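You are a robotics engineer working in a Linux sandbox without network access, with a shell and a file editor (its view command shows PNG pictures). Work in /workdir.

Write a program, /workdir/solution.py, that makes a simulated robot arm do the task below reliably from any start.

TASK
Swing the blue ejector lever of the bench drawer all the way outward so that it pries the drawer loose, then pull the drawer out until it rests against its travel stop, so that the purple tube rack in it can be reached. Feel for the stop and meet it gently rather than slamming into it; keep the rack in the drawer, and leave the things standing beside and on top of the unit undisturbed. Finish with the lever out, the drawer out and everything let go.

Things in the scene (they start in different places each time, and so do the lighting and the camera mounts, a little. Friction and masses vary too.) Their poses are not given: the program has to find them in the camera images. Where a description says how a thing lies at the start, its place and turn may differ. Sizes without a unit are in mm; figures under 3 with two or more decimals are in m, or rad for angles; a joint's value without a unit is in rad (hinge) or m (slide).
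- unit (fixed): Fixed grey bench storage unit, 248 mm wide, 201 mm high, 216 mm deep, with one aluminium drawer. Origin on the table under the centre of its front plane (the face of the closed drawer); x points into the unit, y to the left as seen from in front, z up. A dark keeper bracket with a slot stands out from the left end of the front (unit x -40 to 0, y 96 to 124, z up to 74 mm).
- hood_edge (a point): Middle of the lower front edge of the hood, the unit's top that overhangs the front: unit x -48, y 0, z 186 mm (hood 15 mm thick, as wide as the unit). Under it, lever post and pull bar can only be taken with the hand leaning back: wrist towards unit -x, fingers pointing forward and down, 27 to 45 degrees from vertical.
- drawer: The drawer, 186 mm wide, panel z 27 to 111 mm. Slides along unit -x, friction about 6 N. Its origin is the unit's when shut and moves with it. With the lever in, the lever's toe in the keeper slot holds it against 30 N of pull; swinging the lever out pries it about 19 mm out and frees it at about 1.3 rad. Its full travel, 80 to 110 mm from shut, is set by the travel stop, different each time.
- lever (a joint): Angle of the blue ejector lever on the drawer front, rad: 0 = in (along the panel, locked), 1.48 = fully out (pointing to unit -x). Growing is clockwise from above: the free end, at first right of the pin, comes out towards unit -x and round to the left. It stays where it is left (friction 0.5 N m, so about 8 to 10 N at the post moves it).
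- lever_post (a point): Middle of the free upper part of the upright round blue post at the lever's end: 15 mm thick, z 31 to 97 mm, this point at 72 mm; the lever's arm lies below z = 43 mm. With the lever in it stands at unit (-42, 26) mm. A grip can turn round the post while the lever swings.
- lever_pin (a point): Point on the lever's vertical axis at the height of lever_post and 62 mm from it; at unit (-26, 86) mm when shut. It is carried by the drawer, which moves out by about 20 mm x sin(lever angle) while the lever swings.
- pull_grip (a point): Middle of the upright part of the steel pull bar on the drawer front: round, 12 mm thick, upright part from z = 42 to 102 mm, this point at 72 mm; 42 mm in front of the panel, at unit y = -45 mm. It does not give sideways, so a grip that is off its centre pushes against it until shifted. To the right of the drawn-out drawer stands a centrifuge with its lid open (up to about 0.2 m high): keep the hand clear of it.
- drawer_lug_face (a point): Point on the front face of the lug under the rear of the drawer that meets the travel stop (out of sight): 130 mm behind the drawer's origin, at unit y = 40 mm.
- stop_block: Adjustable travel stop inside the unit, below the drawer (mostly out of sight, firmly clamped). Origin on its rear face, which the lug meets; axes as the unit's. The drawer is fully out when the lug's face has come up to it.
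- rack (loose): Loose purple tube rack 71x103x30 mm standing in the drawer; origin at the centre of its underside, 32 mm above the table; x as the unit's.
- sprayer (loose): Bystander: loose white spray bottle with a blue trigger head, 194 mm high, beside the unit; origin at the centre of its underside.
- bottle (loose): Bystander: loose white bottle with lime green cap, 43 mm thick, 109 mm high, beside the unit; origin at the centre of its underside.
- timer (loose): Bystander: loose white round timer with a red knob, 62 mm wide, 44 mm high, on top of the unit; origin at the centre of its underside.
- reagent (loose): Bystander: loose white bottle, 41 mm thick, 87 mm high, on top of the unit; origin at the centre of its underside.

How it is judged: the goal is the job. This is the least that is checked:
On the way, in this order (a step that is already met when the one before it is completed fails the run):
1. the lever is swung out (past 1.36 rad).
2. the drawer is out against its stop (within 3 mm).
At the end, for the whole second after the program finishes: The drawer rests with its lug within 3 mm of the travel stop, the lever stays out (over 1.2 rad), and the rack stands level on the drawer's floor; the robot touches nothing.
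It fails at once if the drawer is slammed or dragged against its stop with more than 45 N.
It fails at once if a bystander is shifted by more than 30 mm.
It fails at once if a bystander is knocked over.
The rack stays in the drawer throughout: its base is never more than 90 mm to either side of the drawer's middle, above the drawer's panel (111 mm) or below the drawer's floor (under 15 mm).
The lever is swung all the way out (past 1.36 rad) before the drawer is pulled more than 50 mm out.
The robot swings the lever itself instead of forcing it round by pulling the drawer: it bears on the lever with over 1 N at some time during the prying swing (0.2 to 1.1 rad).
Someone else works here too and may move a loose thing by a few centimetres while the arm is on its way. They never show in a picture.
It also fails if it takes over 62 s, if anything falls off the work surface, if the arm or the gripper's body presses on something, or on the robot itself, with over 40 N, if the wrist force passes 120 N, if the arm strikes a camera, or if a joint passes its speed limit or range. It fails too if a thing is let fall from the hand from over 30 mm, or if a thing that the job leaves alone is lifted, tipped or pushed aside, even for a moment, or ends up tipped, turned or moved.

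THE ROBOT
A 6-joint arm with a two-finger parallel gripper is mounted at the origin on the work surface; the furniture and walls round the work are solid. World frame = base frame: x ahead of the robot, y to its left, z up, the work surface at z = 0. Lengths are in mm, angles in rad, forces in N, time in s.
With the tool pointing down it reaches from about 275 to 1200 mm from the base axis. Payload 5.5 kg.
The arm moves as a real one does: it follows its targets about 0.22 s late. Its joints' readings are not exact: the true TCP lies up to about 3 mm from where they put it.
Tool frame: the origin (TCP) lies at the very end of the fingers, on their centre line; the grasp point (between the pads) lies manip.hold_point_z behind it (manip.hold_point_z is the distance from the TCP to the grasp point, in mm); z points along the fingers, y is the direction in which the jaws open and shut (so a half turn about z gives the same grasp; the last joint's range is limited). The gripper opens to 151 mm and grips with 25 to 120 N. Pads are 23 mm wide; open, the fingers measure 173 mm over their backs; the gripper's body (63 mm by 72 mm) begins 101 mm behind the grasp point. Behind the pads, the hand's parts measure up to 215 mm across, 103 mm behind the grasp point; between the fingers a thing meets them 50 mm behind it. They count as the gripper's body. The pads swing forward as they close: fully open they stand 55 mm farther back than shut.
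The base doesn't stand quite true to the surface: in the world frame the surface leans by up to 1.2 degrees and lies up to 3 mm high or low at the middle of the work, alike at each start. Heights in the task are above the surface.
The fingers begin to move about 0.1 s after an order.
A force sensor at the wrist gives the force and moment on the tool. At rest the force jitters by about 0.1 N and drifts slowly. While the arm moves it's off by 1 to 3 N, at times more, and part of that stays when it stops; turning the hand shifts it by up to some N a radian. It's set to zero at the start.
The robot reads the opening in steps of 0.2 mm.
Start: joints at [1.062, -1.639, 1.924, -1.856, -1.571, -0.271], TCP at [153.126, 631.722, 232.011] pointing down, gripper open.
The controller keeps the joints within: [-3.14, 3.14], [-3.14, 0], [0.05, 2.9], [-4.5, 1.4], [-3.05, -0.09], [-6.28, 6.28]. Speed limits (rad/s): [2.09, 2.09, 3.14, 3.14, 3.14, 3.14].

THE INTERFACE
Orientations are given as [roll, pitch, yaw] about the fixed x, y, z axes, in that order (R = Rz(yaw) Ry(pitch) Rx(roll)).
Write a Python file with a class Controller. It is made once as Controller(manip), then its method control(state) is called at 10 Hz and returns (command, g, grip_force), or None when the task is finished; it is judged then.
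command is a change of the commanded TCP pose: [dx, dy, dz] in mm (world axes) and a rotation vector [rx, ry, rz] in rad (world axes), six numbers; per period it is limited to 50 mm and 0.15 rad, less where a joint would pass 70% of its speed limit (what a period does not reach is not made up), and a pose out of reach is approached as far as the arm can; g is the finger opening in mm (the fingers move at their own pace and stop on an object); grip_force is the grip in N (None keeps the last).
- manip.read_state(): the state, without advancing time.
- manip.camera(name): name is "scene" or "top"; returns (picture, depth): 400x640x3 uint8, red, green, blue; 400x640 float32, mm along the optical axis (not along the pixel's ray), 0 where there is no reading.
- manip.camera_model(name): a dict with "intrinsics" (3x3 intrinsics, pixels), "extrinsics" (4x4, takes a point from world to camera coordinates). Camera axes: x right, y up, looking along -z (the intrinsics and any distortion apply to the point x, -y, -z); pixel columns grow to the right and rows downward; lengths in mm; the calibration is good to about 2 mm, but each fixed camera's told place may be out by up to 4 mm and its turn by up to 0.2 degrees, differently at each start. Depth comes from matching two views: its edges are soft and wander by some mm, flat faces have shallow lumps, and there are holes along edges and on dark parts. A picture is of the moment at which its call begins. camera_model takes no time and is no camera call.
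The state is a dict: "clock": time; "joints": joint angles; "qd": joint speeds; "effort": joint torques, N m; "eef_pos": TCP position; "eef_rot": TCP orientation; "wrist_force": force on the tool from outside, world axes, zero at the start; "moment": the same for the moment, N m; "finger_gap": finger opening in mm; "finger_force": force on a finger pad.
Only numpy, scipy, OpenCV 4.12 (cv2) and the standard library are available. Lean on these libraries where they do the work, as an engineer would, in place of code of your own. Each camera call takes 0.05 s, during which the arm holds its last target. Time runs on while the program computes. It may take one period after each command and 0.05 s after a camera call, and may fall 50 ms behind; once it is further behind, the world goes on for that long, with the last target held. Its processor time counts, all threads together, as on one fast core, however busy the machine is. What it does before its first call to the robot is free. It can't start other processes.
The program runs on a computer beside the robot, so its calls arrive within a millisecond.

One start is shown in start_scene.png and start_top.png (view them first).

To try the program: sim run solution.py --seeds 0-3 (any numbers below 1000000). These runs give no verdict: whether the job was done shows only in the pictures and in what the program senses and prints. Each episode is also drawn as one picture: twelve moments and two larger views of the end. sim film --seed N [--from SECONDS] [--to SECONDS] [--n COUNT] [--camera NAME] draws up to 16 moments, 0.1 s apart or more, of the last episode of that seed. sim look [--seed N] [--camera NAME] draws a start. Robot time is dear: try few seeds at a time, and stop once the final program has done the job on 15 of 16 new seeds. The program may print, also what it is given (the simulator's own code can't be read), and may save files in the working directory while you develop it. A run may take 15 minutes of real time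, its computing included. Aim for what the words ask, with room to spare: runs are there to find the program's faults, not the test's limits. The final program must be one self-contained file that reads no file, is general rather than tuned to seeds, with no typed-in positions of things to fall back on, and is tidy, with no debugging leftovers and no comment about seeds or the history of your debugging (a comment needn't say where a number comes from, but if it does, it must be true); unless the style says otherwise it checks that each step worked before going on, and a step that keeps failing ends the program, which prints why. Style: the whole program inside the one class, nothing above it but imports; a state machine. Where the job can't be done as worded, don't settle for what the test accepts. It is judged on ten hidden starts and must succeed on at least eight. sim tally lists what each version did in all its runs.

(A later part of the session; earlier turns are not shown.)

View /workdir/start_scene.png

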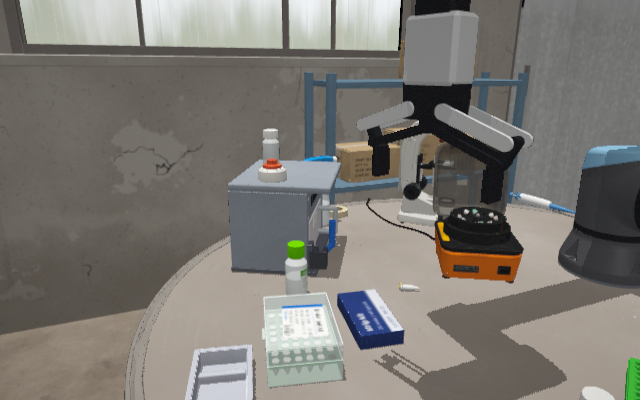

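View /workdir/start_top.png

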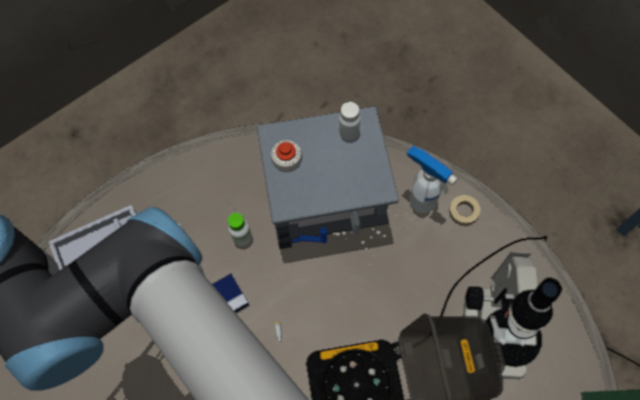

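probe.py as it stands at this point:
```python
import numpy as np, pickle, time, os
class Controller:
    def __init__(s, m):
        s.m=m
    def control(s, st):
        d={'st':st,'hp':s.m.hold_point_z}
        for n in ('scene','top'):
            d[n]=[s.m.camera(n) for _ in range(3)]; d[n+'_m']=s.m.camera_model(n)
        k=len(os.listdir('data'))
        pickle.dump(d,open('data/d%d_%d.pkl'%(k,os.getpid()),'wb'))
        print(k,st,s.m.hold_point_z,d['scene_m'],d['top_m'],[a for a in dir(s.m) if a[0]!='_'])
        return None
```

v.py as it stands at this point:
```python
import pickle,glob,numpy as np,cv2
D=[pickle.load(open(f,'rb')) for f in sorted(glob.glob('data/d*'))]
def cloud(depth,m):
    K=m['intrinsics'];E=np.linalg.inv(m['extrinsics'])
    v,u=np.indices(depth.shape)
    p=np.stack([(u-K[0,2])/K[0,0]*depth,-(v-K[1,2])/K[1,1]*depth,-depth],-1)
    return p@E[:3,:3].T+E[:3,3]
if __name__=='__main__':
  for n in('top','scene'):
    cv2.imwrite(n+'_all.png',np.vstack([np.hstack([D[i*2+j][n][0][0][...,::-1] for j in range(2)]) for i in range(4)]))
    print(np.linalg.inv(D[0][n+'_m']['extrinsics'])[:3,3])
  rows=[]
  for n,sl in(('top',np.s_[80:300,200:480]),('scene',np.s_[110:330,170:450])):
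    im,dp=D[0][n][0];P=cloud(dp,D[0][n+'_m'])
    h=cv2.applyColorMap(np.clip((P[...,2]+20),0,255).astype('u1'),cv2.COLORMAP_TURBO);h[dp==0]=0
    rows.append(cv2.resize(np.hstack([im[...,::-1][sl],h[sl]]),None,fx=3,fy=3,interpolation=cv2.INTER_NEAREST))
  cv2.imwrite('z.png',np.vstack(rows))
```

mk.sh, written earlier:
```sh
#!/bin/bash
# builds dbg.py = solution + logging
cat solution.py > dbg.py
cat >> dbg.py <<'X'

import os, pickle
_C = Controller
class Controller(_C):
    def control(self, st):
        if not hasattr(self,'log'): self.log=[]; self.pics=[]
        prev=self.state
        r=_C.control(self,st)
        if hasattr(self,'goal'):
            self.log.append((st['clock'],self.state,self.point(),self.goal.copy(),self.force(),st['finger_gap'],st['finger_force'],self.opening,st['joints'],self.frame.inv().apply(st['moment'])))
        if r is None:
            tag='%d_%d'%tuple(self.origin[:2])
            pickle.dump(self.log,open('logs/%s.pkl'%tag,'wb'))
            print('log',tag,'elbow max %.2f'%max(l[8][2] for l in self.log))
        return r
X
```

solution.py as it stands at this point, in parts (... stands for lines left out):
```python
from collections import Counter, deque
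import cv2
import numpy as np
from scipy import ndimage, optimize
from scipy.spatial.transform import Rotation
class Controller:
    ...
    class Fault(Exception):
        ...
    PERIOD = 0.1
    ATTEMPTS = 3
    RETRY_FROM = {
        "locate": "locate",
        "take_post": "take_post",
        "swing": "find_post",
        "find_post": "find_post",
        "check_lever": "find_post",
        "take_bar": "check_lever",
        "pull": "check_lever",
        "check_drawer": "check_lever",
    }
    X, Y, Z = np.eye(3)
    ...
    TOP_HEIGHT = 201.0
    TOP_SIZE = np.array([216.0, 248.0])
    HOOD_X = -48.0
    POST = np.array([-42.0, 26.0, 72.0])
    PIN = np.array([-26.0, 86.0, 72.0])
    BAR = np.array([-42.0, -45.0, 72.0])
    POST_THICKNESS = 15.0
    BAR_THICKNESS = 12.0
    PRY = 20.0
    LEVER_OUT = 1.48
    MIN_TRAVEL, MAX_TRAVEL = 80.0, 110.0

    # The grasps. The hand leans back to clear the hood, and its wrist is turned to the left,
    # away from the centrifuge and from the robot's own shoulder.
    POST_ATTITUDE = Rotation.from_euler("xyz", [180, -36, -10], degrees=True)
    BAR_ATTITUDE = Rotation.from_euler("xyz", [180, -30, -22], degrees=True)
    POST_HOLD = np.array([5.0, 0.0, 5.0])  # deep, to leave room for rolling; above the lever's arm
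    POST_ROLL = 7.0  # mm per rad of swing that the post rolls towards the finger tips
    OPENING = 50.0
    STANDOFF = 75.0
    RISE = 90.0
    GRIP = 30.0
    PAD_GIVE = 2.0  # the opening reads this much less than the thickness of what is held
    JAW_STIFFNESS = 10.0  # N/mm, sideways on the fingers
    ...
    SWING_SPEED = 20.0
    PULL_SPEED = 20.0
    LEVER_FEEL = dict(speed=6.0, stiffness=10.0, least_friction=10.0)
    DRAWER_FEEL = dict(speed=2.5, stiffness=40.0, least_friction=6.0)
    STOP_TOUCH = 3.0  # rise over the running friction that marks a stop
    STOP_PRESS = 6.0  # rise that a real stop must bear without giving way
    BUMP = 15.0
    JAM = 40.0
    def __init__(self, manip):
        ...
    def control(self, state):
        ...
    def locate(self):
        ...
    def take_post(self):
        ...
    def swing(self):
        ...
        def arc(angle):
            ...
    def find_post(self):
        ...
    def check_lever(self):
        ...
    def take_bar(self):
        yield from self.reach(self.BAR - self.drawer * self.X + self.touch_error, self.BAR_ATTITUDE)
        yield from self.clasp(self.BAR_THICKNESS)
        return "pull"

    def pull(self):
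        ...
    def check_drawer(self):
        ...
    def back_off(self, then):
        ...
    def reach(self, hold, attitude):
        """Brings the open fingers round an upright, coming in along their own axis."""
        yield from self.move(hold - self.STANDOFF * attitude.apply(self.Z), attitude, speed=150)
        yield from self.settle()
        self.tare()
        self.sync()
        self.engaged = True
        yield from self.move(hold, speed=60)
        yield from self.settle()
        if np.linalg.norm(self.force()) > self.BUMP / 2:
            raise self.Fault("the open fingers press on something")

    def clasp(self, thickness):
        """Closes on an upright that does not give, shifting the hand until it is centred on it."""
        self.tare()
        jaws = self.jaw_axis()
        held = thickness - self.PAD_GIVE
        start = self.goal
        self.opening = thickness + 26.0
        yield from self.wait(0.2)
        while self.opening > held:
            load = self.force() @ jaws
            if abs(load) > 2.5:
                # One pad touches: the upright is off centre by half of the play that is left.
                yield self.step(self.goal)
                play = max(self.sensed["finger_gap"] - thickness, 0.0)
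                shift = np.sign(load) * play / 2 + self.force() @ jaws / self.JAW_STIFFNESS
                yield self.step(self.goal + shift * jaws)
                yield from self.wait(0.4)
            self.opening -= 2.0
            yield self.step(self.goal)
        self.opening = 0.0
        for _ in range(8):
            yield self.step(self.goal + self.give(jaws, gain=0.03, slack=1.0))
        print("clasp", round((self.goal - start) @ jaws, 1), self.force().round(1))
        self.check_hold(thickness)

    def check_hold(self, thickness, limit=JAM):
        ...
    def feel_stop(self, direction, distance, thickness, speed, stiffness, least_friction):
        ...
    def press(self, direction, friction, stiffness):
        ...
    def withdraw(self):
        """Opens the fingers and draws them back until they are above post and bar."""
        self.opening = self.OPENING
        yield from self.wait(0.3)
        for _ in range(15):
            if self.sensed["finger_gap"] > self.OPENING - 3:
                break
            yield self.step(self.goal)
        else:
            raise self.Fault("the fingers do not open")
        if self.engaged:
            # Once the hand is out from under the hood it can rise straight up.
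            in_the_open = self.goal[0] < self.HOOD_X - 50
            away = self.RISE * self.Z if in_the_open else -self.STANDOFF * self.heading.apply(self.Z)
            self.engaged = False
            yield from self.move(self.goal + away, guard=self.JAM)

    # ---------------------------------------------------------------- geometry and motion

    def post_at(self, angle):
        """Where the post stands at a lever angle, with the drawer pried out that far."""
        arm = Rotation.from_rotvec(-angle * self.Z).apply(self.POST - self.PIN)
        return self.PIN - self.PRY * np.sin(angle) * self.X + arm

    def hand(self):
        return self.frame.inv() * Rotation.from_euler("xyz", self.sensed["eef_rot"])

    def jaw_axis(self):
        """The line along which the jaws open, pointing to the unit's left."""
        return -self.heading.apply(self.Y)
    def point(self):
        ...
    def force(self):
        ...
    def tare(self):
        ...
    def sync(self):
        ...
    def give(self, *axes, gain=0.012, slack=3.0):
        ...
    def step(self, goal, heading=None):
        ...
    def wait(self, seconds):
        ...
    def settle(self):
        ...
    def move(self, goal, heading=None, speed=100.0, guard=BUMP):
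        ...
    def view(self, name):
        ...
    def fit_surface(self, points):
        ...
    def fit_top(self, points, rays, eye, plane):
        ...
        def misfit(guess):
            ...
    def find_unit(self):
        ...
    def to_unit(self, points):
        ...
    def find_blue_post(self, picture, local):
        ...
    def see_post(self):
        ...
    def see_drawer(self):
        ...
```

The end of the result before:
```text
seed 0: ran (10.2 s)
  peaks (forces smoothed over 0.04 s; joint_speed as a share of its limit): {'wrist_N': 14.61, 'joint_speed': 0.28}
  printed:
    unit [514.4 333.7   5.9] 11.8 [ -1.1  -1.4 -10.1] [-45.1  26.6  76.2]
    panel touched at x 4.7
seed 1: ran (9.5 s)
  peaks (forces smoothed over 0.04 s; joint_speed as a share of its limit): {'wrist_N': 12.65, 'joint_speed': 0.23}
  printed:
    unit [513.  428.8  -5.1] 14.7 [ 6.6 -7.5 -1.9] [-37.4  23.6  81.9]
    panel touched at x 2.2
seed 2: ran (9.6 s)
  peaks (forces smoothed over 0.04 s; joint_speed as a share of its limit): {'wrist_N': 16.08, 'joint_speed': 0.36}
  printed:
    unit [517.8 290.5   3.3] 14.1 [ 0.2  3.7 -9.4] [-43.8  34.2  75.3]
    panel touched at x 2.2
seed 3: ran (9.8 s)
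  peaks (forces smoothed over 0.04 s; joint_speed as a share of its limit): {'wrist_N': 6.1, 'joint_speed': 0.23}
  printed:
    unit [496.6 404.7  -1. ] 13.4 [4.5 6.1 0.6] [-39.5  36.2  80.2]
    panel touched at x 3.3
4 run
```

```bash
cd /workdir; sed -i -E '/^ +print\("(short|drawer|travel|seen|clasp|unit|miss)"/d' solution.py
python3 - <<'E'
s=open('solution.py').read()
def rep(a,b):
    global s
    assert s.count(a)==1,a
    s=s.replace(a,b)
rep("        start = self.goal\n        self.opening = thickness","        self.opening = thickness")
rep("np.array([5.0, 0.0, 5.0])","np.array([7.0, 0.0, 5.0])")
rep("    POST_ROLL =","    BAR_HOLD = np.array([2.0, 0.0, 0.0])\n    POST_ROLL =")
rep("        yield from self.reach(self.BAR - self.drawer * self.X + self.touch_error, self.BAR_ATTITUDE)","        hold = self.BAR - self.drawer * self.X + self.BAR_HOLD + self.touch_error\n        yield from self.reach(hold, self.BAR_ATTITUDE)")
open('solution.py','w').write(s)
E
./mk.sh; cat dbg.py > inj.py; cat >> inj.py <<'E'

_D=Controller
class Controller(_D):
    once=None
    def find_unit(self):
        _D.find_unit(self); self.once=set()
        self.mode={514:0,517:1,496:2,497:2}.get(int(self.origin[0]),2) if self.origin[1]>300 else 3
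        if self.origin[1]>415: self.mode=1
        print('mode',self.mode)
        if self.mode in(0,2):
            e=np.array([-6.,7,5]) if self.mode==0 else np.array([6.,-7,-5])
            self.origin=self.origin+self.frame.apply(e); self.sight_error=self.sight_error-e
    def check_hold(self,t,limit=40.):
        if self.mode==1 and self.state=='swing' and self.goal[1]>55 and 1 not in self.once: self.once.add(1); raise self.Fault('injected')
        if self.mode==3 and self.state=='pull' and self.goal[0]<-122 and 1 not in self.once: self.once.add(1); raise self.Fault('injected')
        _D.check_hold(self,t,limit)
E
sim run inj.py --seeds 0-3 | grep -v drawn
```

```text
seed 0: ran (46.3 s)
  peaks (forces smoothed over 0.04 s; joint_speed as a share of its limit): {'wrist_N': 22.8, 'joint_speed': 0.22}
  printed:
    mode 0
    Done: the lever is out and the drawer is at its stop, 105 mm out.
    log 506_338 elbow max 2.70
seed 1: ran (49.45 s)
  peaks (forces smoothed over 0.04 s; joint_speed as a share of its limit): {'wrist_N': 22.2, 'joint_speed': 0.19}
  printed:
    mode 1
    Trying again after swing: injected
    Done: the lever is out and the drawer is at its stop, 99 mm out.
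    log 517_425 elbow max 2.60
seed 2: ran (51.05 s)
  peaks (forces smoothed over 0.04 s; joint_speed as a share of its limit): {'wrist_N': 26.77, 'joint_speed': 0.26}
  printed:
    mode 3
    Trying again after pull: injected
    Done: the lever is out and the drawer is at its stop, 98 mm out.
    log 517_292 elbow max 2.77
seed 3: ran (44.1 s)
  peaks (forces smoothed over 0.04 s; joint_speed as a share of its limit): {'wrist_N': 24.18, 'joint_speed': 0.19}
  printed:
    mode 2
    Done: the lever is out and the drawer is at its stop, 101 mm out.
    log 505_402 elbow max 2.62
4 run
```

```bash
cd /workdir; sim run solution.py --seeds 100-107; sed -n 1,215p solution.py
```

```text
seed 100: stopped at 43.26 s: the arm or the gripper's body pressed on something with over 40 N (gripper body on mini_centrifuge_c2) (43.26 s)
  peaks (forces smoothed over 0.04 s; joint_speed as a share of its limit): {'wrist_N': 43.89, 'joint_speed': 0.24}
seed 101: ran (38.0 s)
  peaks (forces smoothed over 0.04 s; joint_speed as a share of its limit): {'wrist_N': 25.46, 'joint_speed': 0.28}
  printed:
    Done: the lever is out and the drawer is at its stop, 87 mm out.
seed 102: ran (38.4 s)
  peaks (forces smoothed over 0.04 s; joint_speed as a share of its limit): {'wrist_N': 22.82, 'joint_speed': 0.32}
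  printed:
    Done: the lever is out and the drawer is at its stop, 89 mm out.
seed 103: ran (37.2 s)
  peaks (forces smoothed over 0.04 s; joint_speed as a share of its limit): {'wrist_N': 26.51, 'joint_speed': 0.23}
  printed:
    Done: the lever is out and the drawer is at its stop, 88 mm out.
seed 104: ran (40.5 s)
  peaks (forces smoothed over 0.04 s; joint_speed as a share of its limit): {'wrist_N': 24.85, 'joint_speed': 0.21}
  printed:
    Done: the lever is out and the drawer is at its stop, 92 mm out.
seed 105: ran (42.6 s)
  peaks (forces smoothed over 0.04 s; joint_speed as a share of its limit): {'wrist_N': 21.51, 'joint_speed': 0.28}
  printed:
    Done: the lever is out and the drawer is at its stop, 98 mm out.
seed 106: ran (40.1 s)
  peaks (forces smoothed over 0.04 s; joint_speed as a share of its limit): {'wrist_N': 25.84, 'joint_speed': 0.31}
  printed:
    Done: the lever is out and the drawer is at its stop, 93 mm out.
seed 107: ran (45.3 s)
  peaks (forces smoothed over 0.04 s; joint_speed as a share of its limit): {'wrist_N': 24.32, 'joint_speed': 0.31}
  printed:
    Done: the lever is out and the drawer is at its stop, 105 mm out.
seed 100 drawn, picture: /workdir/pics/film_31_100.png
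seed 101 drawn, picture: /workdir/pics/film_31_101.png
seed 102 drawn, picture: /workdir/pics/film_31_102.png
seed 103 drawn, picture: /workdir/pics/film_31_103.png
seed 104 drawn, picture: /workdir/pics/film_31_104.png
seed 105 drawn, picture: /workdir/pics/film_31_105.png
seed 106 drawn, picture: /workdir/pics/film_31_106.png
seed 107 drawn, picture: /workdir/pics/film_31_107.png
8 run
from collections import Counter, deque

import cv2
import numpy as np
from scipy import ndimage, optimize
from scipy.spatial.transform import Rotation


class Controller:
    """Swings the ejector lever out, then pulls the drawer to its travel stop.

    A state machine:

        locate -> take_post -> swing -> check_lever -> take_bar -> pull -> check_drawer -> done

    Each state is a generator that yields one command per period and returns the name of the
    next state. A state whose check fails raises Fault. The machine then passes through
    back_off and tries again, or ends if the same state has failed too often.

    Unless marked as world, positions and forces are in the unit's frame (x into the unit,
    y to the left, z up), in mm and N. The hand's position is that of its grasp point.
    """

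    class Fault(Exception):
        """A step did not work."""

    PERIOD = 0.1
    ATTEMPTS = 3
    RETRY_FROM = {
        "locate": "locate",
        "take_post": "take_post",
        "swing": "find_post",
        "find_post": "find_post",
        "check_lever": "find_post",
        "take_bar": "check_lever",
        "pull": "check_lever",
        "check_drawer": "check_lever",
    }
    X, Y, Z = np.eye(3)

    # The unit's dimensions.
    TOP_HEIGHT = 201.0
    TOP_SIZE = np.array([216.0, 248.0])
    HOOD_X = -48.0
    POST = np.array([-42.0, 26.0, 72.0])
    PIN = np.array([-26.0, 86.0, 72.0])
    BAR = np.array([-42.0, -45.0, 72.0])
    POST_THICKNESS = 15.0
    BAR_THICKNESS = 12.0
    PRY = 20.0
    LEVER_OUT = 1.48
    MIN_TRAVEL, MAX_TRAVEL = 80.0, 110.0

    # The grasps. The hand leans back to clear the hood, and its wrist is turned to the left,
    # away from the centrifuge and from the robot's own shoulder.
    POST_ATTITUDE = Rotation.from_euler("xyz", [180, -36, -10], degrees=True)
    BAR_ATTITUDE = Rotation.from_euler("xyz", [180, -30, -22], degrees=True)
    POST_HOLD = np.array([7.0, 0.0, 5.0])  # deep, to leave room for rolling; above the lever's arm
    BAR_HOLD = np.array([2.0, 0.0, 0.0])
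    POST_ROLL = 7.0  # mm per rad of swing that the post rolls towards the finger tips
    OPENING = 50.0
    STANDOFF = 75.0
    RISE = 90.0
    GRIP = 30.0
    PAD_GIVE = 2.0  # the opening reads this much less than the thickness of what is held
    JAW_STIFFNESS = 10.0  # N/mm, sideways on the fingers

    # Speeds in mm/s, forces in N, stiffness (of arm and grip against the stop) in N/mm.
    SWING_SPEED = 20.0
    PULL_SPEED = 20.0
    LEVER_FEEL = dict(speed=6.0, stiffness=10.0, least_friction=10.0)
    DRAWER_FEEL = dict(speed=2.5, stiffness=40.0, least_friction=6.0)
    STOP_TOUCH = 3.0  # rise over the running friction that marks a stop
    STOP_PRESS = 6.0  # rise that a real stop must bear without giving way
    BUMP = 15.0
    JAM = 40.0

    def __init__(self, manip):
        self.manip = manip
        self.state = "locate"
        self.running = self.locate()
        self.faults = Counter()
        self.sensed = None
        self.frame, self.origin = Rotation.identity(), np.zeros(3)  # the unit's pose in the world
        self.goal = self.heading = None  # the commanded pose of the hand
        self.opening = self.OPENING
        self.force_zero = np.zeros(3)  # world
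        self.sight_error = np.zeros(3)  # where the scene camera puts the post, less where it is
        self.touch_error = np.zeros(3)  # where the fingers found the post, less where it was expected
        self.engaged = False  # whether the fingers are down at the post or the bar
        self.lever = 0.0  # the lever's angle
        self.drawer = 0.0  # how far the drawer is out

    def control(self, state):
        self.sensed = state
        while True:
            try:
                return next(self.running)
            except StopIteration as finished:
                if finished.value == "done":
                    return None
                self.state = finished.value
                self.running = getattr(self, self.state)()
            except self.Fault as fault:
                self.faults[self.state] += 1
                if self.state == "back_off" or self.faults[self.state] >= self.ATTEMPTS:
                    print(f"Giving up in {self.state}: {fault}")
                    if self.state == "back_off":
                        return None
                    then = "done"
                else:
                    print(f"Trying again after {self.state}: {fault}")
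                    then = self.RETRY_FROM[self.state]
                self.state, self.running = "back_off", self.back_off(then)

    # ---------------------------------------------------------------- states

    def locate(self):
        """Finds the unit while the arm still stands at its start, out of the cameras' way."""
        yield np.zeros(6), self.opening, self.GRIP
        self.find_unit()
        self.sync()
        return "take_post"

    def take_post(self):
        hold = self.post_at(self.lever) + self.POST_HOLD + self.touch_error
        if np.linalg.norm(self.goal - hold) > 3 * self.STANDOFF:
            # From afar, come in high and well in front of the hood.
            clear = hold - 2 * self.STANDOFF * self.POST_ATTITUDE.apply(self.Z) - 30 * self.X
            yield from self.move(clear, self.POST_ATTITUDE, speed=250)
        yield from self.reach(hold, self.POST_ATTITUDE)
        yield from self.clasp(self.POST_THICKNESS)
        if self.lever == 0:
            self.touch_error = self.touch_error + self.point() - hold
        return "swing"

    def swing(self):
        """Leads the post along its arc, then feels for the end of the lever's swing."""
        jaws = self.jaw_axis()
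        along_pads = np.cross(jaws, self.Z)

        def arc(angle):
            return self.post_at(angle) - self.POST_ROLL * angle * along_pads

        angle, last = self.lever, self.LEVER_OUT - 0.12
        while angle < last:
            self.check_hold(self.POST_THICKNESS)
            rate = np.linalg.norm(arc(angle + 0.01) - arc(angle)) / 0.01
            ahead = min(angle + self.SWING_SPEED * self.PERIOD / rate, last)
            advance = arc(ahead) - arc(angle)
            across = np.cross(self.Z, self.post_at(ahead) - self.post_at(angle))
            across /= np.linalg.norm(across)
            yield self.step(self.goal + advance + self.give(across, gain=0.02, slack=2.0) + self.give(self.Z))
            angle = ahead
        yield from self.feel_stop(self.Y, 20.0, self.POST_THICKNESS, **self.LEVER_FEEL)

        # The post cannot slip along the jaws' axis, so the hand's place on it tells the lever's angle.
        short = (self.post_at(self.LEVER_OUT) + self.POST_HOLD + self.touch_error - self.point()) @ jaws
        if short > 4.0:
            raise self.Fault(f"the lever stopped {short:.0f} mm short of fully out")
        yield from self.withdraw()
        return "check_lever"

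    def find_post(self):
        """Reads the angle of a lever left part of the way out."""
        yield from self.settle()
        post = self.see_post()
        angles = np.linspace(0, self.LEVER_OUT, 75)
        self.lever = min(angles, key=lambda angle: np.linalg.norm((self.post_at(angle) - post)[:2]))
        if np.linalg.norm((self.post_at(self.lever) - post)[:2]) > 15:
            raise self.Fault("the lever's post is not on its arc")
        return "take_post"

    def check_lever(self):
        """Confirms by sight that the lever is out, and measures how far out the drawer is."""
        yield from self.settle()
        self.drawer = self.see_drawer()
        return "take_bar"

    def take_bar(self):
        hold = self.BAR - self.drawer * self.X + self.BAR_HOLD + self.touch_error
        yield from self.reach(hold, self.BAR_ATTITUDE)
        yield from self.clasp(self.BAR_THICKNESS)
        return "pull"

    def pull(self):
        """Pulls briskly to short of the nearest place the stop can be, then feels for it."""
        shut = self.point()[0] + self.drawer
        creep_from = shut - (self.MIN_TRAVEL - 7.0)
        while self.goal[0] > creep_from + 0.01:
            self.check_hold(self.BAR_THICKNESS, limit=25.0)
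            advance = min(self.PULL_SPEED * self.PERIOD, self.goal[0] - creep_from)
            yield self.step(self.goal - advance * self.X + self.give(self.Y, self.Z))
        distance = self.goal[0] - (shut - self.MAX_TRAVEL - 10.0)
        yield from self.feel_stop(-self.X, distance, self.BAR_THICKNESS, **self.DRAWER_FEEL)
        self.drawer = shut - self.point()[0]
        if self.drawer < self.MIN_TRAVEL - 6.0:
            raise self.Fault(f"the drawer stuck {self.drawer:.0f} mm out")
        yield from self.withdraw()
        return "check_drawer"

    def check_drawer(self):
        """Confirms that the drawer stayed where it was let go and that the hand is free."""
        yield from self.settle()
        seen = self.see_drawer()
        if abs(seen - self.drawer) > 8.0:
            raise self.Fault(f"the drawer is {seen:.0f} mm out, not {self.drawer:.0f} mm")
        if np.linalg.norm(self.force()) > self.BUMP / 2:
            raise self.Fault("the hand still touches something")
        print(f"Done: the lever is out and the drawer is at its stop, {self.drawer:.0f} mm out.")
        return "done"

    def back_off(self, then):
        """Takes the load off the hand and gets it clear after a fault."""
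        if self.goal is not None:
```

View /workdir/pics/film_31_100.png

```bash
cd /workdir; sim film --seed 100 --from 42 --to 43.2 --n 4 --camera scene; mkdir -p data0; mv data/* data0/; sim run probe.py --seeds 100 >/dev/null; cp data0/d[0-6]* data/; ls data; python3 f.py 2>&1 | grep plane
```

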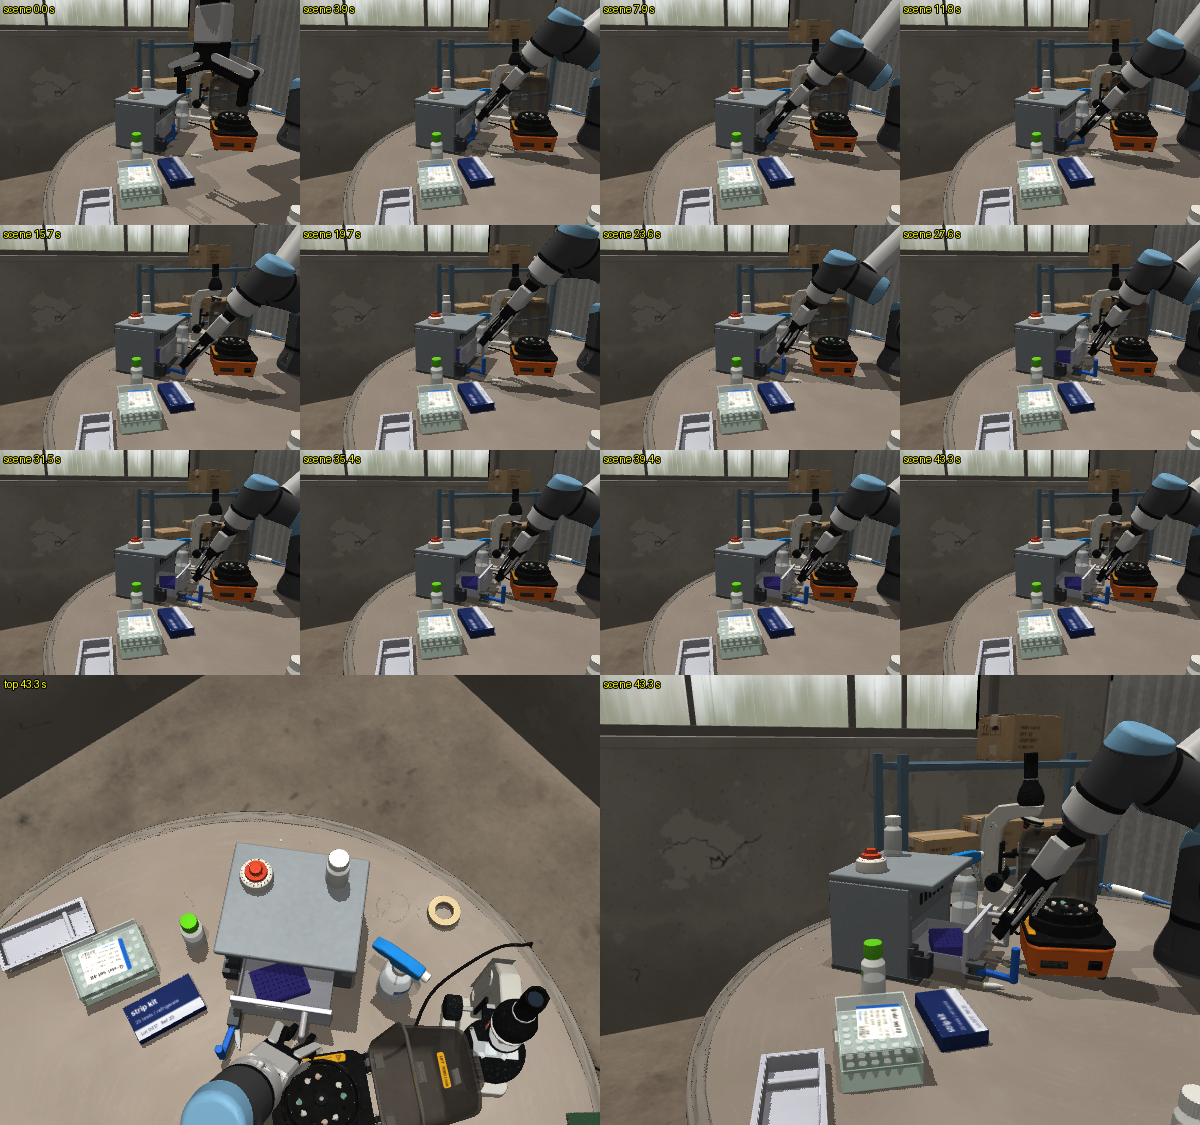

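```text
picture: /workdir/pics/part_1_100.png
d0_1635.pkl
d0_870.pkl
d1_871.pkl
d2_873.pkl
d3_869.pkl
d4_909.pkl
d5_906.pkl
d6_912.pkl
plane [ 14.76 -11.22  -5.01] [ 15.56 -10.37  -3.18] -2.1177635077315897 0.45135313192357485 h 200.3 rect 214 242 o [461.22 321.83  -1.85] yaw 13.4
plane [ 14.88 -12.59  -3.34] [ 17.34 -11.37  -4.32] -0.9369338333621697 -0.20356688648156673 h 200.5 rect 213 245 o [497.25 406.55  -1.1 ] yaw 13.3
plane [17.1  -8.81 -2.97] [ 16.78  -5.71 -13.1 ] 2.050444438303971 -6.989053752275317 h 200.6 rect 214 241 o [521.22 291.13   3.34] yaw 13.8
plane [ 15.58  -7.28 -10.15] [ 16.57  -6.03 -12.9 ] -5.269458347426252 -7.033947305709713 h 201.2 rect 213 245 o [515.23 428.88  -5.27] yaw 15.3
plane [ 14.76 -10.23   1.65] [13.11 -6.01 -8.94] 4.938675188601497 -4.787674523246315 h 199.9 rect 214 239 o [517.12 334.28   5.83] yaw 12.1
plane [15.17 -9.82 -7.81] [15.03 -9.66 -5.19] -4.1572032432164265 -1.5419198147735322 h 200.8 rect 214 244 o [489.71 352.66  -3.88] yaw 16.9
plane [14.63 -9.78 -8.17] [14.26 -9.4  -4.58] -4.7615695652251535 -1.2087950681416655 h 200.3 rect 214 241 o [486.14 329.15  -4.3 ] yaw 25.8
plane [ 16.87 -11.97  -3.85] [16.81 -9.4  -4.59] -0.19972492423273236 0.04917765363922566 h 200.4 rect 214 244 o [465.62 350.53  -0.23] yaw 19.5
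```

```bash
cd /workdir; cat > g.py <<'E'
from v import *
np.set_printoptions(linewidth=250)
d=D[0];o=np.array([461.2,321.8,-1.]);a=np.radians(13.4);R=np.array([[np.cos(a),-np.sin(a),0],[np.sin(a),np.cos(a),0],[0,0,1]])
for n in('top','scene'):
    P=cloud(d[n][0][1],d[n+'_m'])[d[n][0][1]>0];P[:,2]-=(P[:,:2]-o[:2])@[.015,-.0105];U=(P-o)@R;U=U[U[:,2]<230]
    ys=np.arange(40,-260,-12);print(n,'    ',' '.join('%4d'%y for y in ys))
    for x in range(-130,-330,-12):
        print('%8d'%x,' '.join('%4d'%(U[(abs(U[:,0]-x)<6)&(abs(U[:,1]-y)<6),2].max(initial=-1)) for y in ys))
cv2.imwrite('z.png',cv2.resize(d['scene'][0][0][120:310,380:580,::-1],None,fx=5,fy=5,interpolation=cv2.INTER_CUBIC))
E
python3 g.py; python3 -c "
import cv2;i=cv2.imread('pics/film_31_100.png');cv2.imwrite('z2.png',cv2.resize(cv2.hconcat([i[925:1125,190:490],i[810:1010,880:1180]]),None,fx=3,fy=3,interpolation=cv2.INTER_CUBIC))"
```

View /workdir/z2.png

View /workdir/pics/part_1_100.png

```text
top        40   28   16    4   -8  -20  -32  -44  -56  -68  -80  -92 -104 -116 -128 -140 -152 -164 -176 -188 -200 -212 -224 -236 -248
    -130    6    7    3    6    5    3    1    3    4    7    3    4    4    3    5    7    5   10  128  198  221  217  224  218  222
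    -142    4    4    2    0    3    4    5    4    5    5    6    4    7   10    7   12   19  101  171  225  228  227  224  229  229
    -154    3    6    2    2    1    2    6    3    6   12   21   19   19   40   70   70   62   97  142  134   97  217  171   97   -1
    -166    4    5    5    5    7   12   18   34   40   34   58   76   82   82   84   83   86   94   98   95   90  229  190  127   -1
    -178    8    6    5   14   33   48   58   72   80   82   90   91   92   88   87   85   83   89   94   90   89  228  212  111   -1
    -190    8    7   12   59   77   83   86   93  103  106  112  114  115  110  100   83   85   87   90   91   92   93  223  133   -1
    -202    6    4   23   82   84   85   91  107  121  124  126  124  123  124  116  101   86   82   90   91   92   92   89  100  102
    -214    7    4   33   84   87   85  104  124  129  125  128  120  118  126  127  119  100   85   86   94   91   91   88   88  125
    -226   19    6   43   84   85   90  113  126  125  122  118  112  116  123  125  125  106   80   76   93   94   92   89  229  127
    -238   -1   30    7   77   87  102  120  127  118  116  118  119  111  117  126  124  105   89   82   89   92   91   91  221  127
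    -250   -1   -1   32   56   84  105  127  126  118  112  125  126  119  111  127  125  118  100   84   93   90   90   87  225   -1
    -262   -1   -1   -1   51   85   95  123  129  125  113  121  125  116  110  119  128  121   -1   -1   -1   -1   -1   -1   -1   -1
    -274   -1   -1   -1  119   90   86  117  127  118  111  103   -1   -1   -1   -1   -1   -1   -1   -1   -1   -1   -1   -1   -1   -1
    -286   -1   -1   -1   -1  200   -1   -1   -1   -1   -1   -1   -1   -1   -1   -1   -1   -1   -1   -1   -1   -1   -1   -1   -1   -1
    -298   -1   -1   -1   -1   -1   -1   -1   -1   -1   -1   -1   -1   -1   -1   -1   -1   -1   -1   -1   -1   -1   -1   -1   -1   -1
    -310   -1   -1   -1   -1   -1   -1   -1   -1   -1   -1   -1   -1   -1   -1   -1   -1   -1   -1   -1   -1   -1   -1   -1   -1   -1
    -322   -1   -1   -1   -1   -1   -1   -1   -1   -1   -1   -1   -1   -1   -1   -1   -1   -1   -1   -1   -1   -1   -1   -1   -1   -1
scene        40   28   16    4   -8  -20  -32  -44  -56  -68  -80  -92 -104 -116 -128 -140 -152 -164 -176 -188 -200 -212 -224 -236 -248
    -130    4    4    3    3    3    2    2    1    1    1    1    2    1    1    0    1    1    1    2    0    1  194  142  199  219
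    -142    3    2    2    1    2    1    1    3    3    2    3    1    2    3    3    2    2  106  156  214  229  219  165  229  135
    -154    2    1    1    1    1    1    2    1    2    2    2    4    4    4   80   78   85   92   96   94   91   88   86   85   83
    -166    0    1    0    0    1    0    0    1    1   74   82   85   86   84   84   85   87   92   91   91   89   88   86   85   85
    -178    1    2    2    1    0    1   80   83   84   88  103  101  100  101   99  100   97   98   99   93   97   88   90   87   84
    -190    2    1    2   79   82   82   84  106  108  108  118  121  106  118   -1   -1  101   -1   -1   -1   -1   -1   -1   -1   -1
    -202    2    3   66   83   84   85  107  111  125  126  125  127  125  124   -1   -1   -1   -1   -1   -1   -1   -1   -1   -1   94
    -214    1    2   84   83   83   97  108  124  125  122  122  121  119  125  124   -1   -1  115   -1   -1   -1   -1   -1   96   95
    -226    2    0   82   84   85  107  125  125  124  121  118  117  123  123  124  123   -1  115  114   -1   -1   -1   -1   -1   -1
    -238    1    1   59   85   86  107  124  123  120  115  114  118  119  121  123  123   -1   -1  113   -1   -1   -1   -1   -1   -1
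    -250    0    1    1   85   84  118  123  122  120  118  124  124  121  119  122  124  122  119   -1   -1   -1   -1   -1  209   -1
    -262    2    1    2   82   84  110  125  125  122  119  123  122  120  117  229  123  122   -1   -1  223   -1   -1  102   -1   -1
    -274    2    2    2   76   82  107  127  125  122  118   -1  115  113  122  124  124  120  119   -1  113   -1  105  121  117  116
    -286    3    3    3    3   82  107  126  125  124  122  120  119  123  123  124  122   -1  118   -1   -1  105  127  126  119  117
    -298    2    3    2    4   82   84  108  126  125  125  123  124  124  123  120   -1   -1  164  163  192  183  185  158  206  161
    -310    2    1    2    2   82   84   84  107  120  125  125  124  115  114   -1   -1   92   93   -1   -1   -1  112   -1   -1   -1
    -322    2    3    2    2    1   83   83   83  101  107  106  106  104  101   93   -1   92   -1   -1   -1   -1   -1   -1   -1   -1
```

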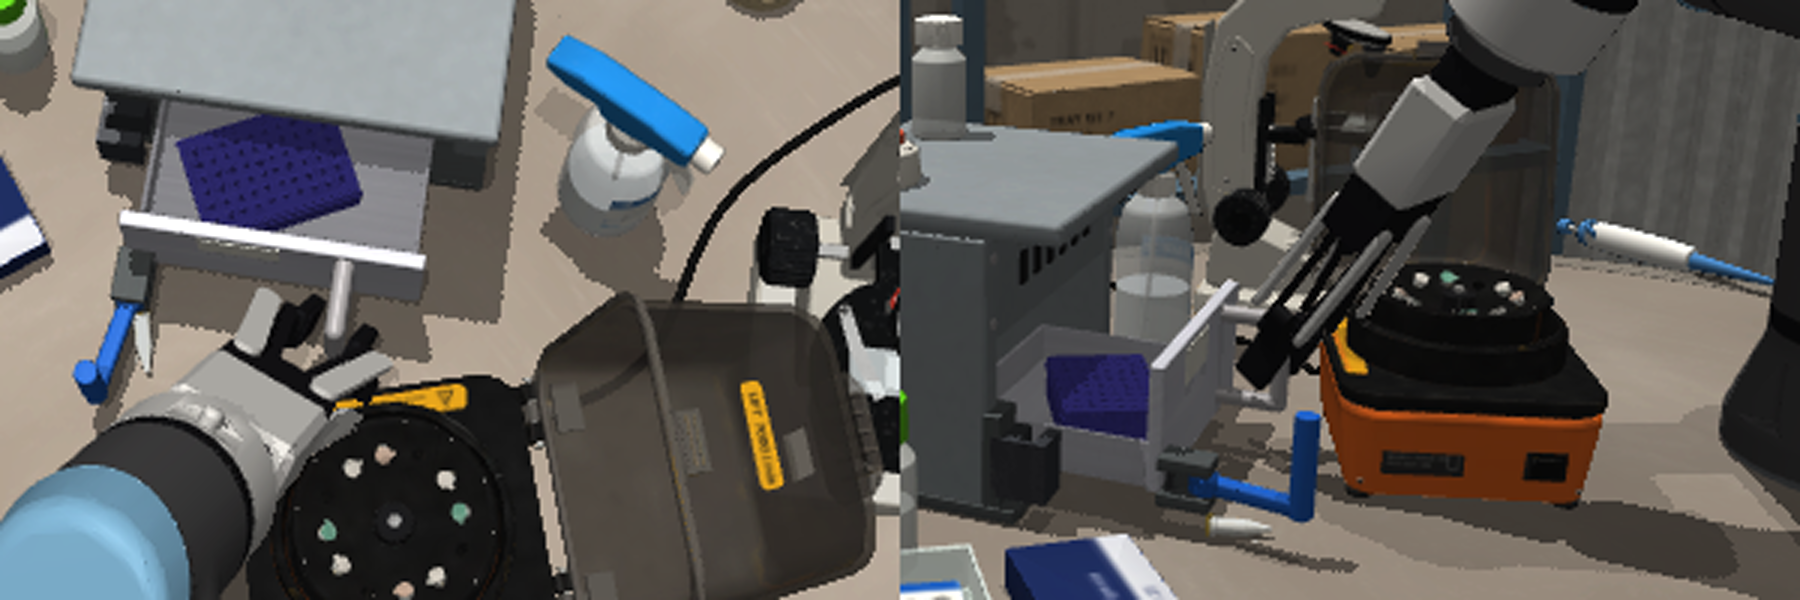

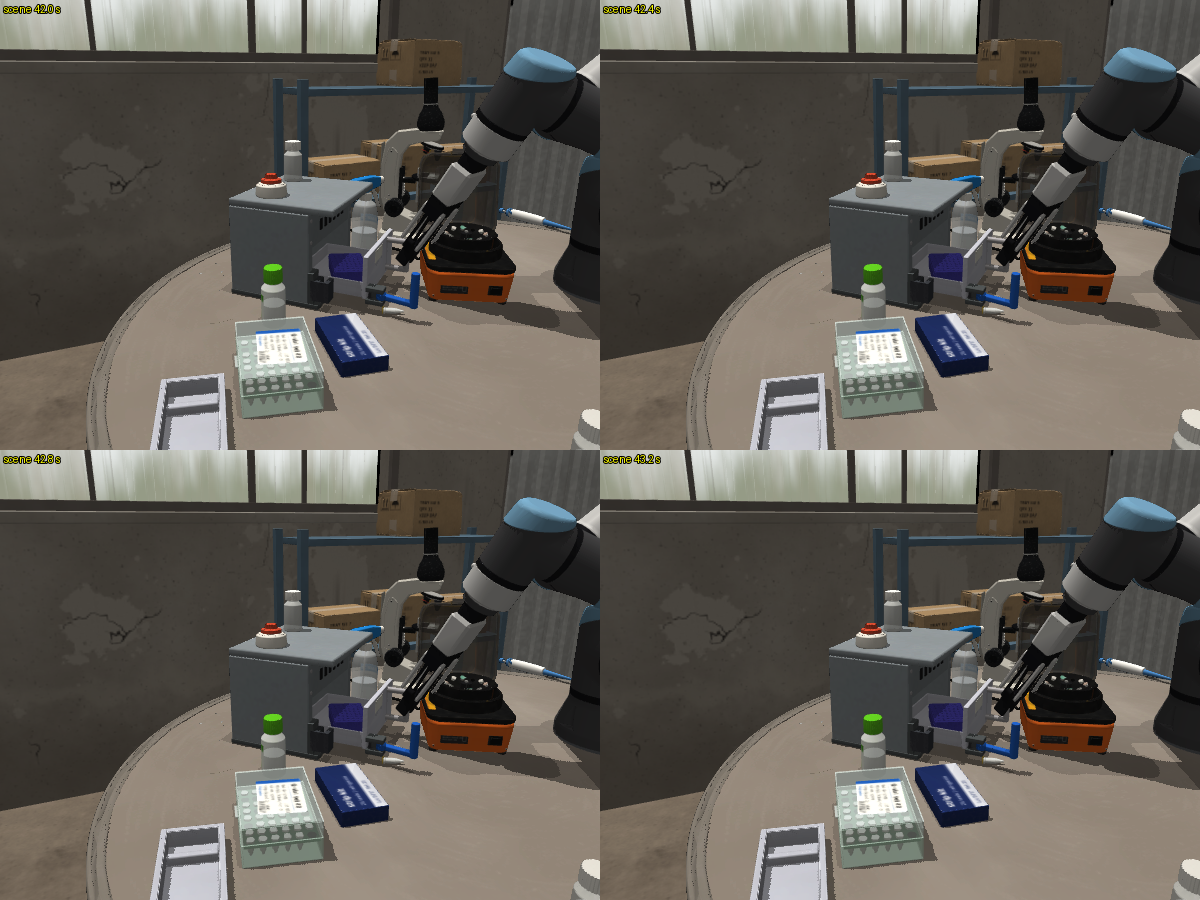

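```bash
cd /workdir; cp solution.py v1.py; python3 - <<'E'
s=open('solution.py').read()
def rep(a,b):
    global s
    assert s.count(a)==1,a
    s=s.replace(a,b)
rep('''        locate -> take_post -> swing -> check_lever -> take_bar -> pull -> check_drawer -> done

''','''        locate -> take_post -> swing -> inspect -> take_bar -> draw_out -> inspect
               -> take_bar_top -> meet_stop -> confirm -> done

    The drawer is pulled in two grips. Under the hood the hand has to lean back, but leaning
    back at full travel it would hang over the centrifuge. So once the bar is clear of the
    hood, the hand takes it afresh from above.

''')
rep('''        "check_lever": "find_post",
        "take_bar": "check_lever",
        "pull": "check_lever",
        "check_drawer": "check_lever",
''','''        "inspect": "find_post",
        "take_bar": "inspect",
        "draw_out": "inspect",
        "take_bar_top": "inspect",
        "meet_stop": "inspect",
        "confirm": "inspect",
''')
rep('''    # The grasps. The hand leans back to clear the hood, and its wrist is turned to the left,
    # away from the centrifuge and from the robot's own shoulder.
''','''    # The grasps: the hand's attitude, and its offset from the middle of post or bar. When the
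    # hand leans back, its wrist is turned a little to the left, away from the robot's shoulder.
''')
rep('''    BAR_ATTITUDE = Rotation.from_euler("xyz", [180, -30, -22], degrees=True)
''','''    BAR_ATTITUDE = Rotation.from_euler("xyz", [180, -30, -10], degrees=True)
    BAR_TOP_ATTITUDE = Rotation.from_euler("xyz", [180, -4, 0], degrees=True)
''')
rep('''    BAR_HOLD = np.array([2.0, 0.0, 0.0])
''','''    BAR_HOLD = np.array([3.0, 0.0, 3.0])
    BAR_TOP_HOLD = np.array([8.0, 0.0, 24.0])  # high and forward, away from the centrifuge
    REGRIP_AT = 66.0  # how far out the drawer is drawn with the first grip
''')
rep('''    OPENING = 50.0
''','''    OPENING = 50.0
    RELEASE = 36.0
''')
rep('''        yield from self.withdraw()
        return "check_lever"''','''        yield from self.withdraw()
        return "inspect"''')
a=s.index("    def check_lever(self):");b=s.index("    def check_drawer(self):")
s=s[:a]+'''    def inspect(self):
        """Confirms by sight that the lever is out, and picks the grip to suit the drawer's place."""
        yield from self.settle()
        self.drawer = self.see_drawer()
        return "take_bar" if self.drawer < self.REGRIP_AT - 8.0 else "take_bar_top"

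    def take_bar(self):
        yield from self.reach(self.bar_at(self.drawer) + self.BAR_HOLD, self.BAR_ATTITUDE)
        yield from self.clasp(self.BAR_THICKNESS)
        return "draw_out"

    def draw_out(self):
        """Pulls the bar out from under the hood, well short of the nearest place the stop can be."""
        end = self.goal[0] - (self.REGRIP_AT - self.drawer)
        while self.goal[0] > end + 0.01:
            self.check_hold(self.BAR_THICKNESS, limit=25.0)
            advance = min(self.PULL_SPEED * self.PERIOD, self.goal[0] - end)
            yield self.step(self.goal - advance * self.X + self.give(self.Y, self.Z))
        yield from self.wait(0.4)
        yield from self.withdraw()
        self.drawer = self.see_drawer()
        if self.drawer < self.REGRIP_AT - 8.0:
            raise self.Fault(f"the drawer came only {self.drawer:.0f} mm out")
        return "take_bar_top"

    def take_bar_top(self):
        yield from self.reach(self.bar_at(self.drawer) + self.BAR_TOP_HOLD, self.BAR_TOP_ATTITUDE)
        yield from self.clasp(self.BAR_THICKNESS)
        return "meet_stop"

    def meet_stop(self):
        """Draws the drawer on slowly until the stop is felt."""
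        shut = self.point()[0] + self.drawer
        distance = self.MAX_TRAVEL + 10.0 - self.drawer
        yield from self.feel_stop(-self.X, distance, self.BAR_THICKNESS, **self.DRAWER_FEEL)
        self.drawer = shut - self.point()[0]
        if self.drawer < self.MIN_TRAVEL - 6.0:
            raise self.Fault(f"the drawer stuck {self.drawer:.0f} mm out")
        yield from self.withdraw()
        return "confirm"

'''+s[b:].replace("def check_drawer","def confirm")
rep("-> draw_out -> inspect\n","-> draw_out\n")
rep('''        """Brings the open fingers round an upright, coming in along their own axis."""
''','''        """Brings the open fingers round an upright, coming in along their own axis."""
        self.opening = self.OPENING
''')
rep("self.move(hold, speed=60)","self.move(hold, speed=70)")
rep('''        self.opening = self.OPENING
        yield from self.wait(0.3)''','''        self.opening = max(self.opening, self.RELEASE)
        yield from self.wait(0.3)''')
rep('> self.OPENING - 3:','> self.RELEASE - 3:')
rep('''    def hand(self):''','''    def bar_at(self, drawer):
        """Where the pull bar stands with the drawer that far out."""
        return self.BAR - drawer * self.X + self.touch_error

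    def hand(self):''')
rep("speed=2.5, stiffness=40.0","speed=4.0, stiffness=10.0")
open('solution.py','w').write(s)
E
./mk.sh; sim run dbg.py --seeds 100,0
```

```text
seed 100: ran (49.95 s)
  peaks (forces smoothed over 0.04 s; joint_speed as a share of its limit): {'wrist_N': 27.12, 'joint_speed': 0.35}
  printed:
    Done: the lever is out and the drawer is at its stop, 108 mm out.
    log 460_322 elbow max 2.78
seed 0: ran (49.05 s)
  peaks (forces smoothed over 0.04 s; joint_speed as a share of its limit): {'wrist_N': 22.74, 'joint_speed': 0.3}
  printed:
    Done: the lever is out and the drawer is at its stop, 106 mm out.
    log 514_332 elbow max 2.71
seed 0 drawn, picture: /workdir/pics/film_34_0.png
seed 100 drawn, picture: /workdir/pics/film_34_100.png
2 run
```

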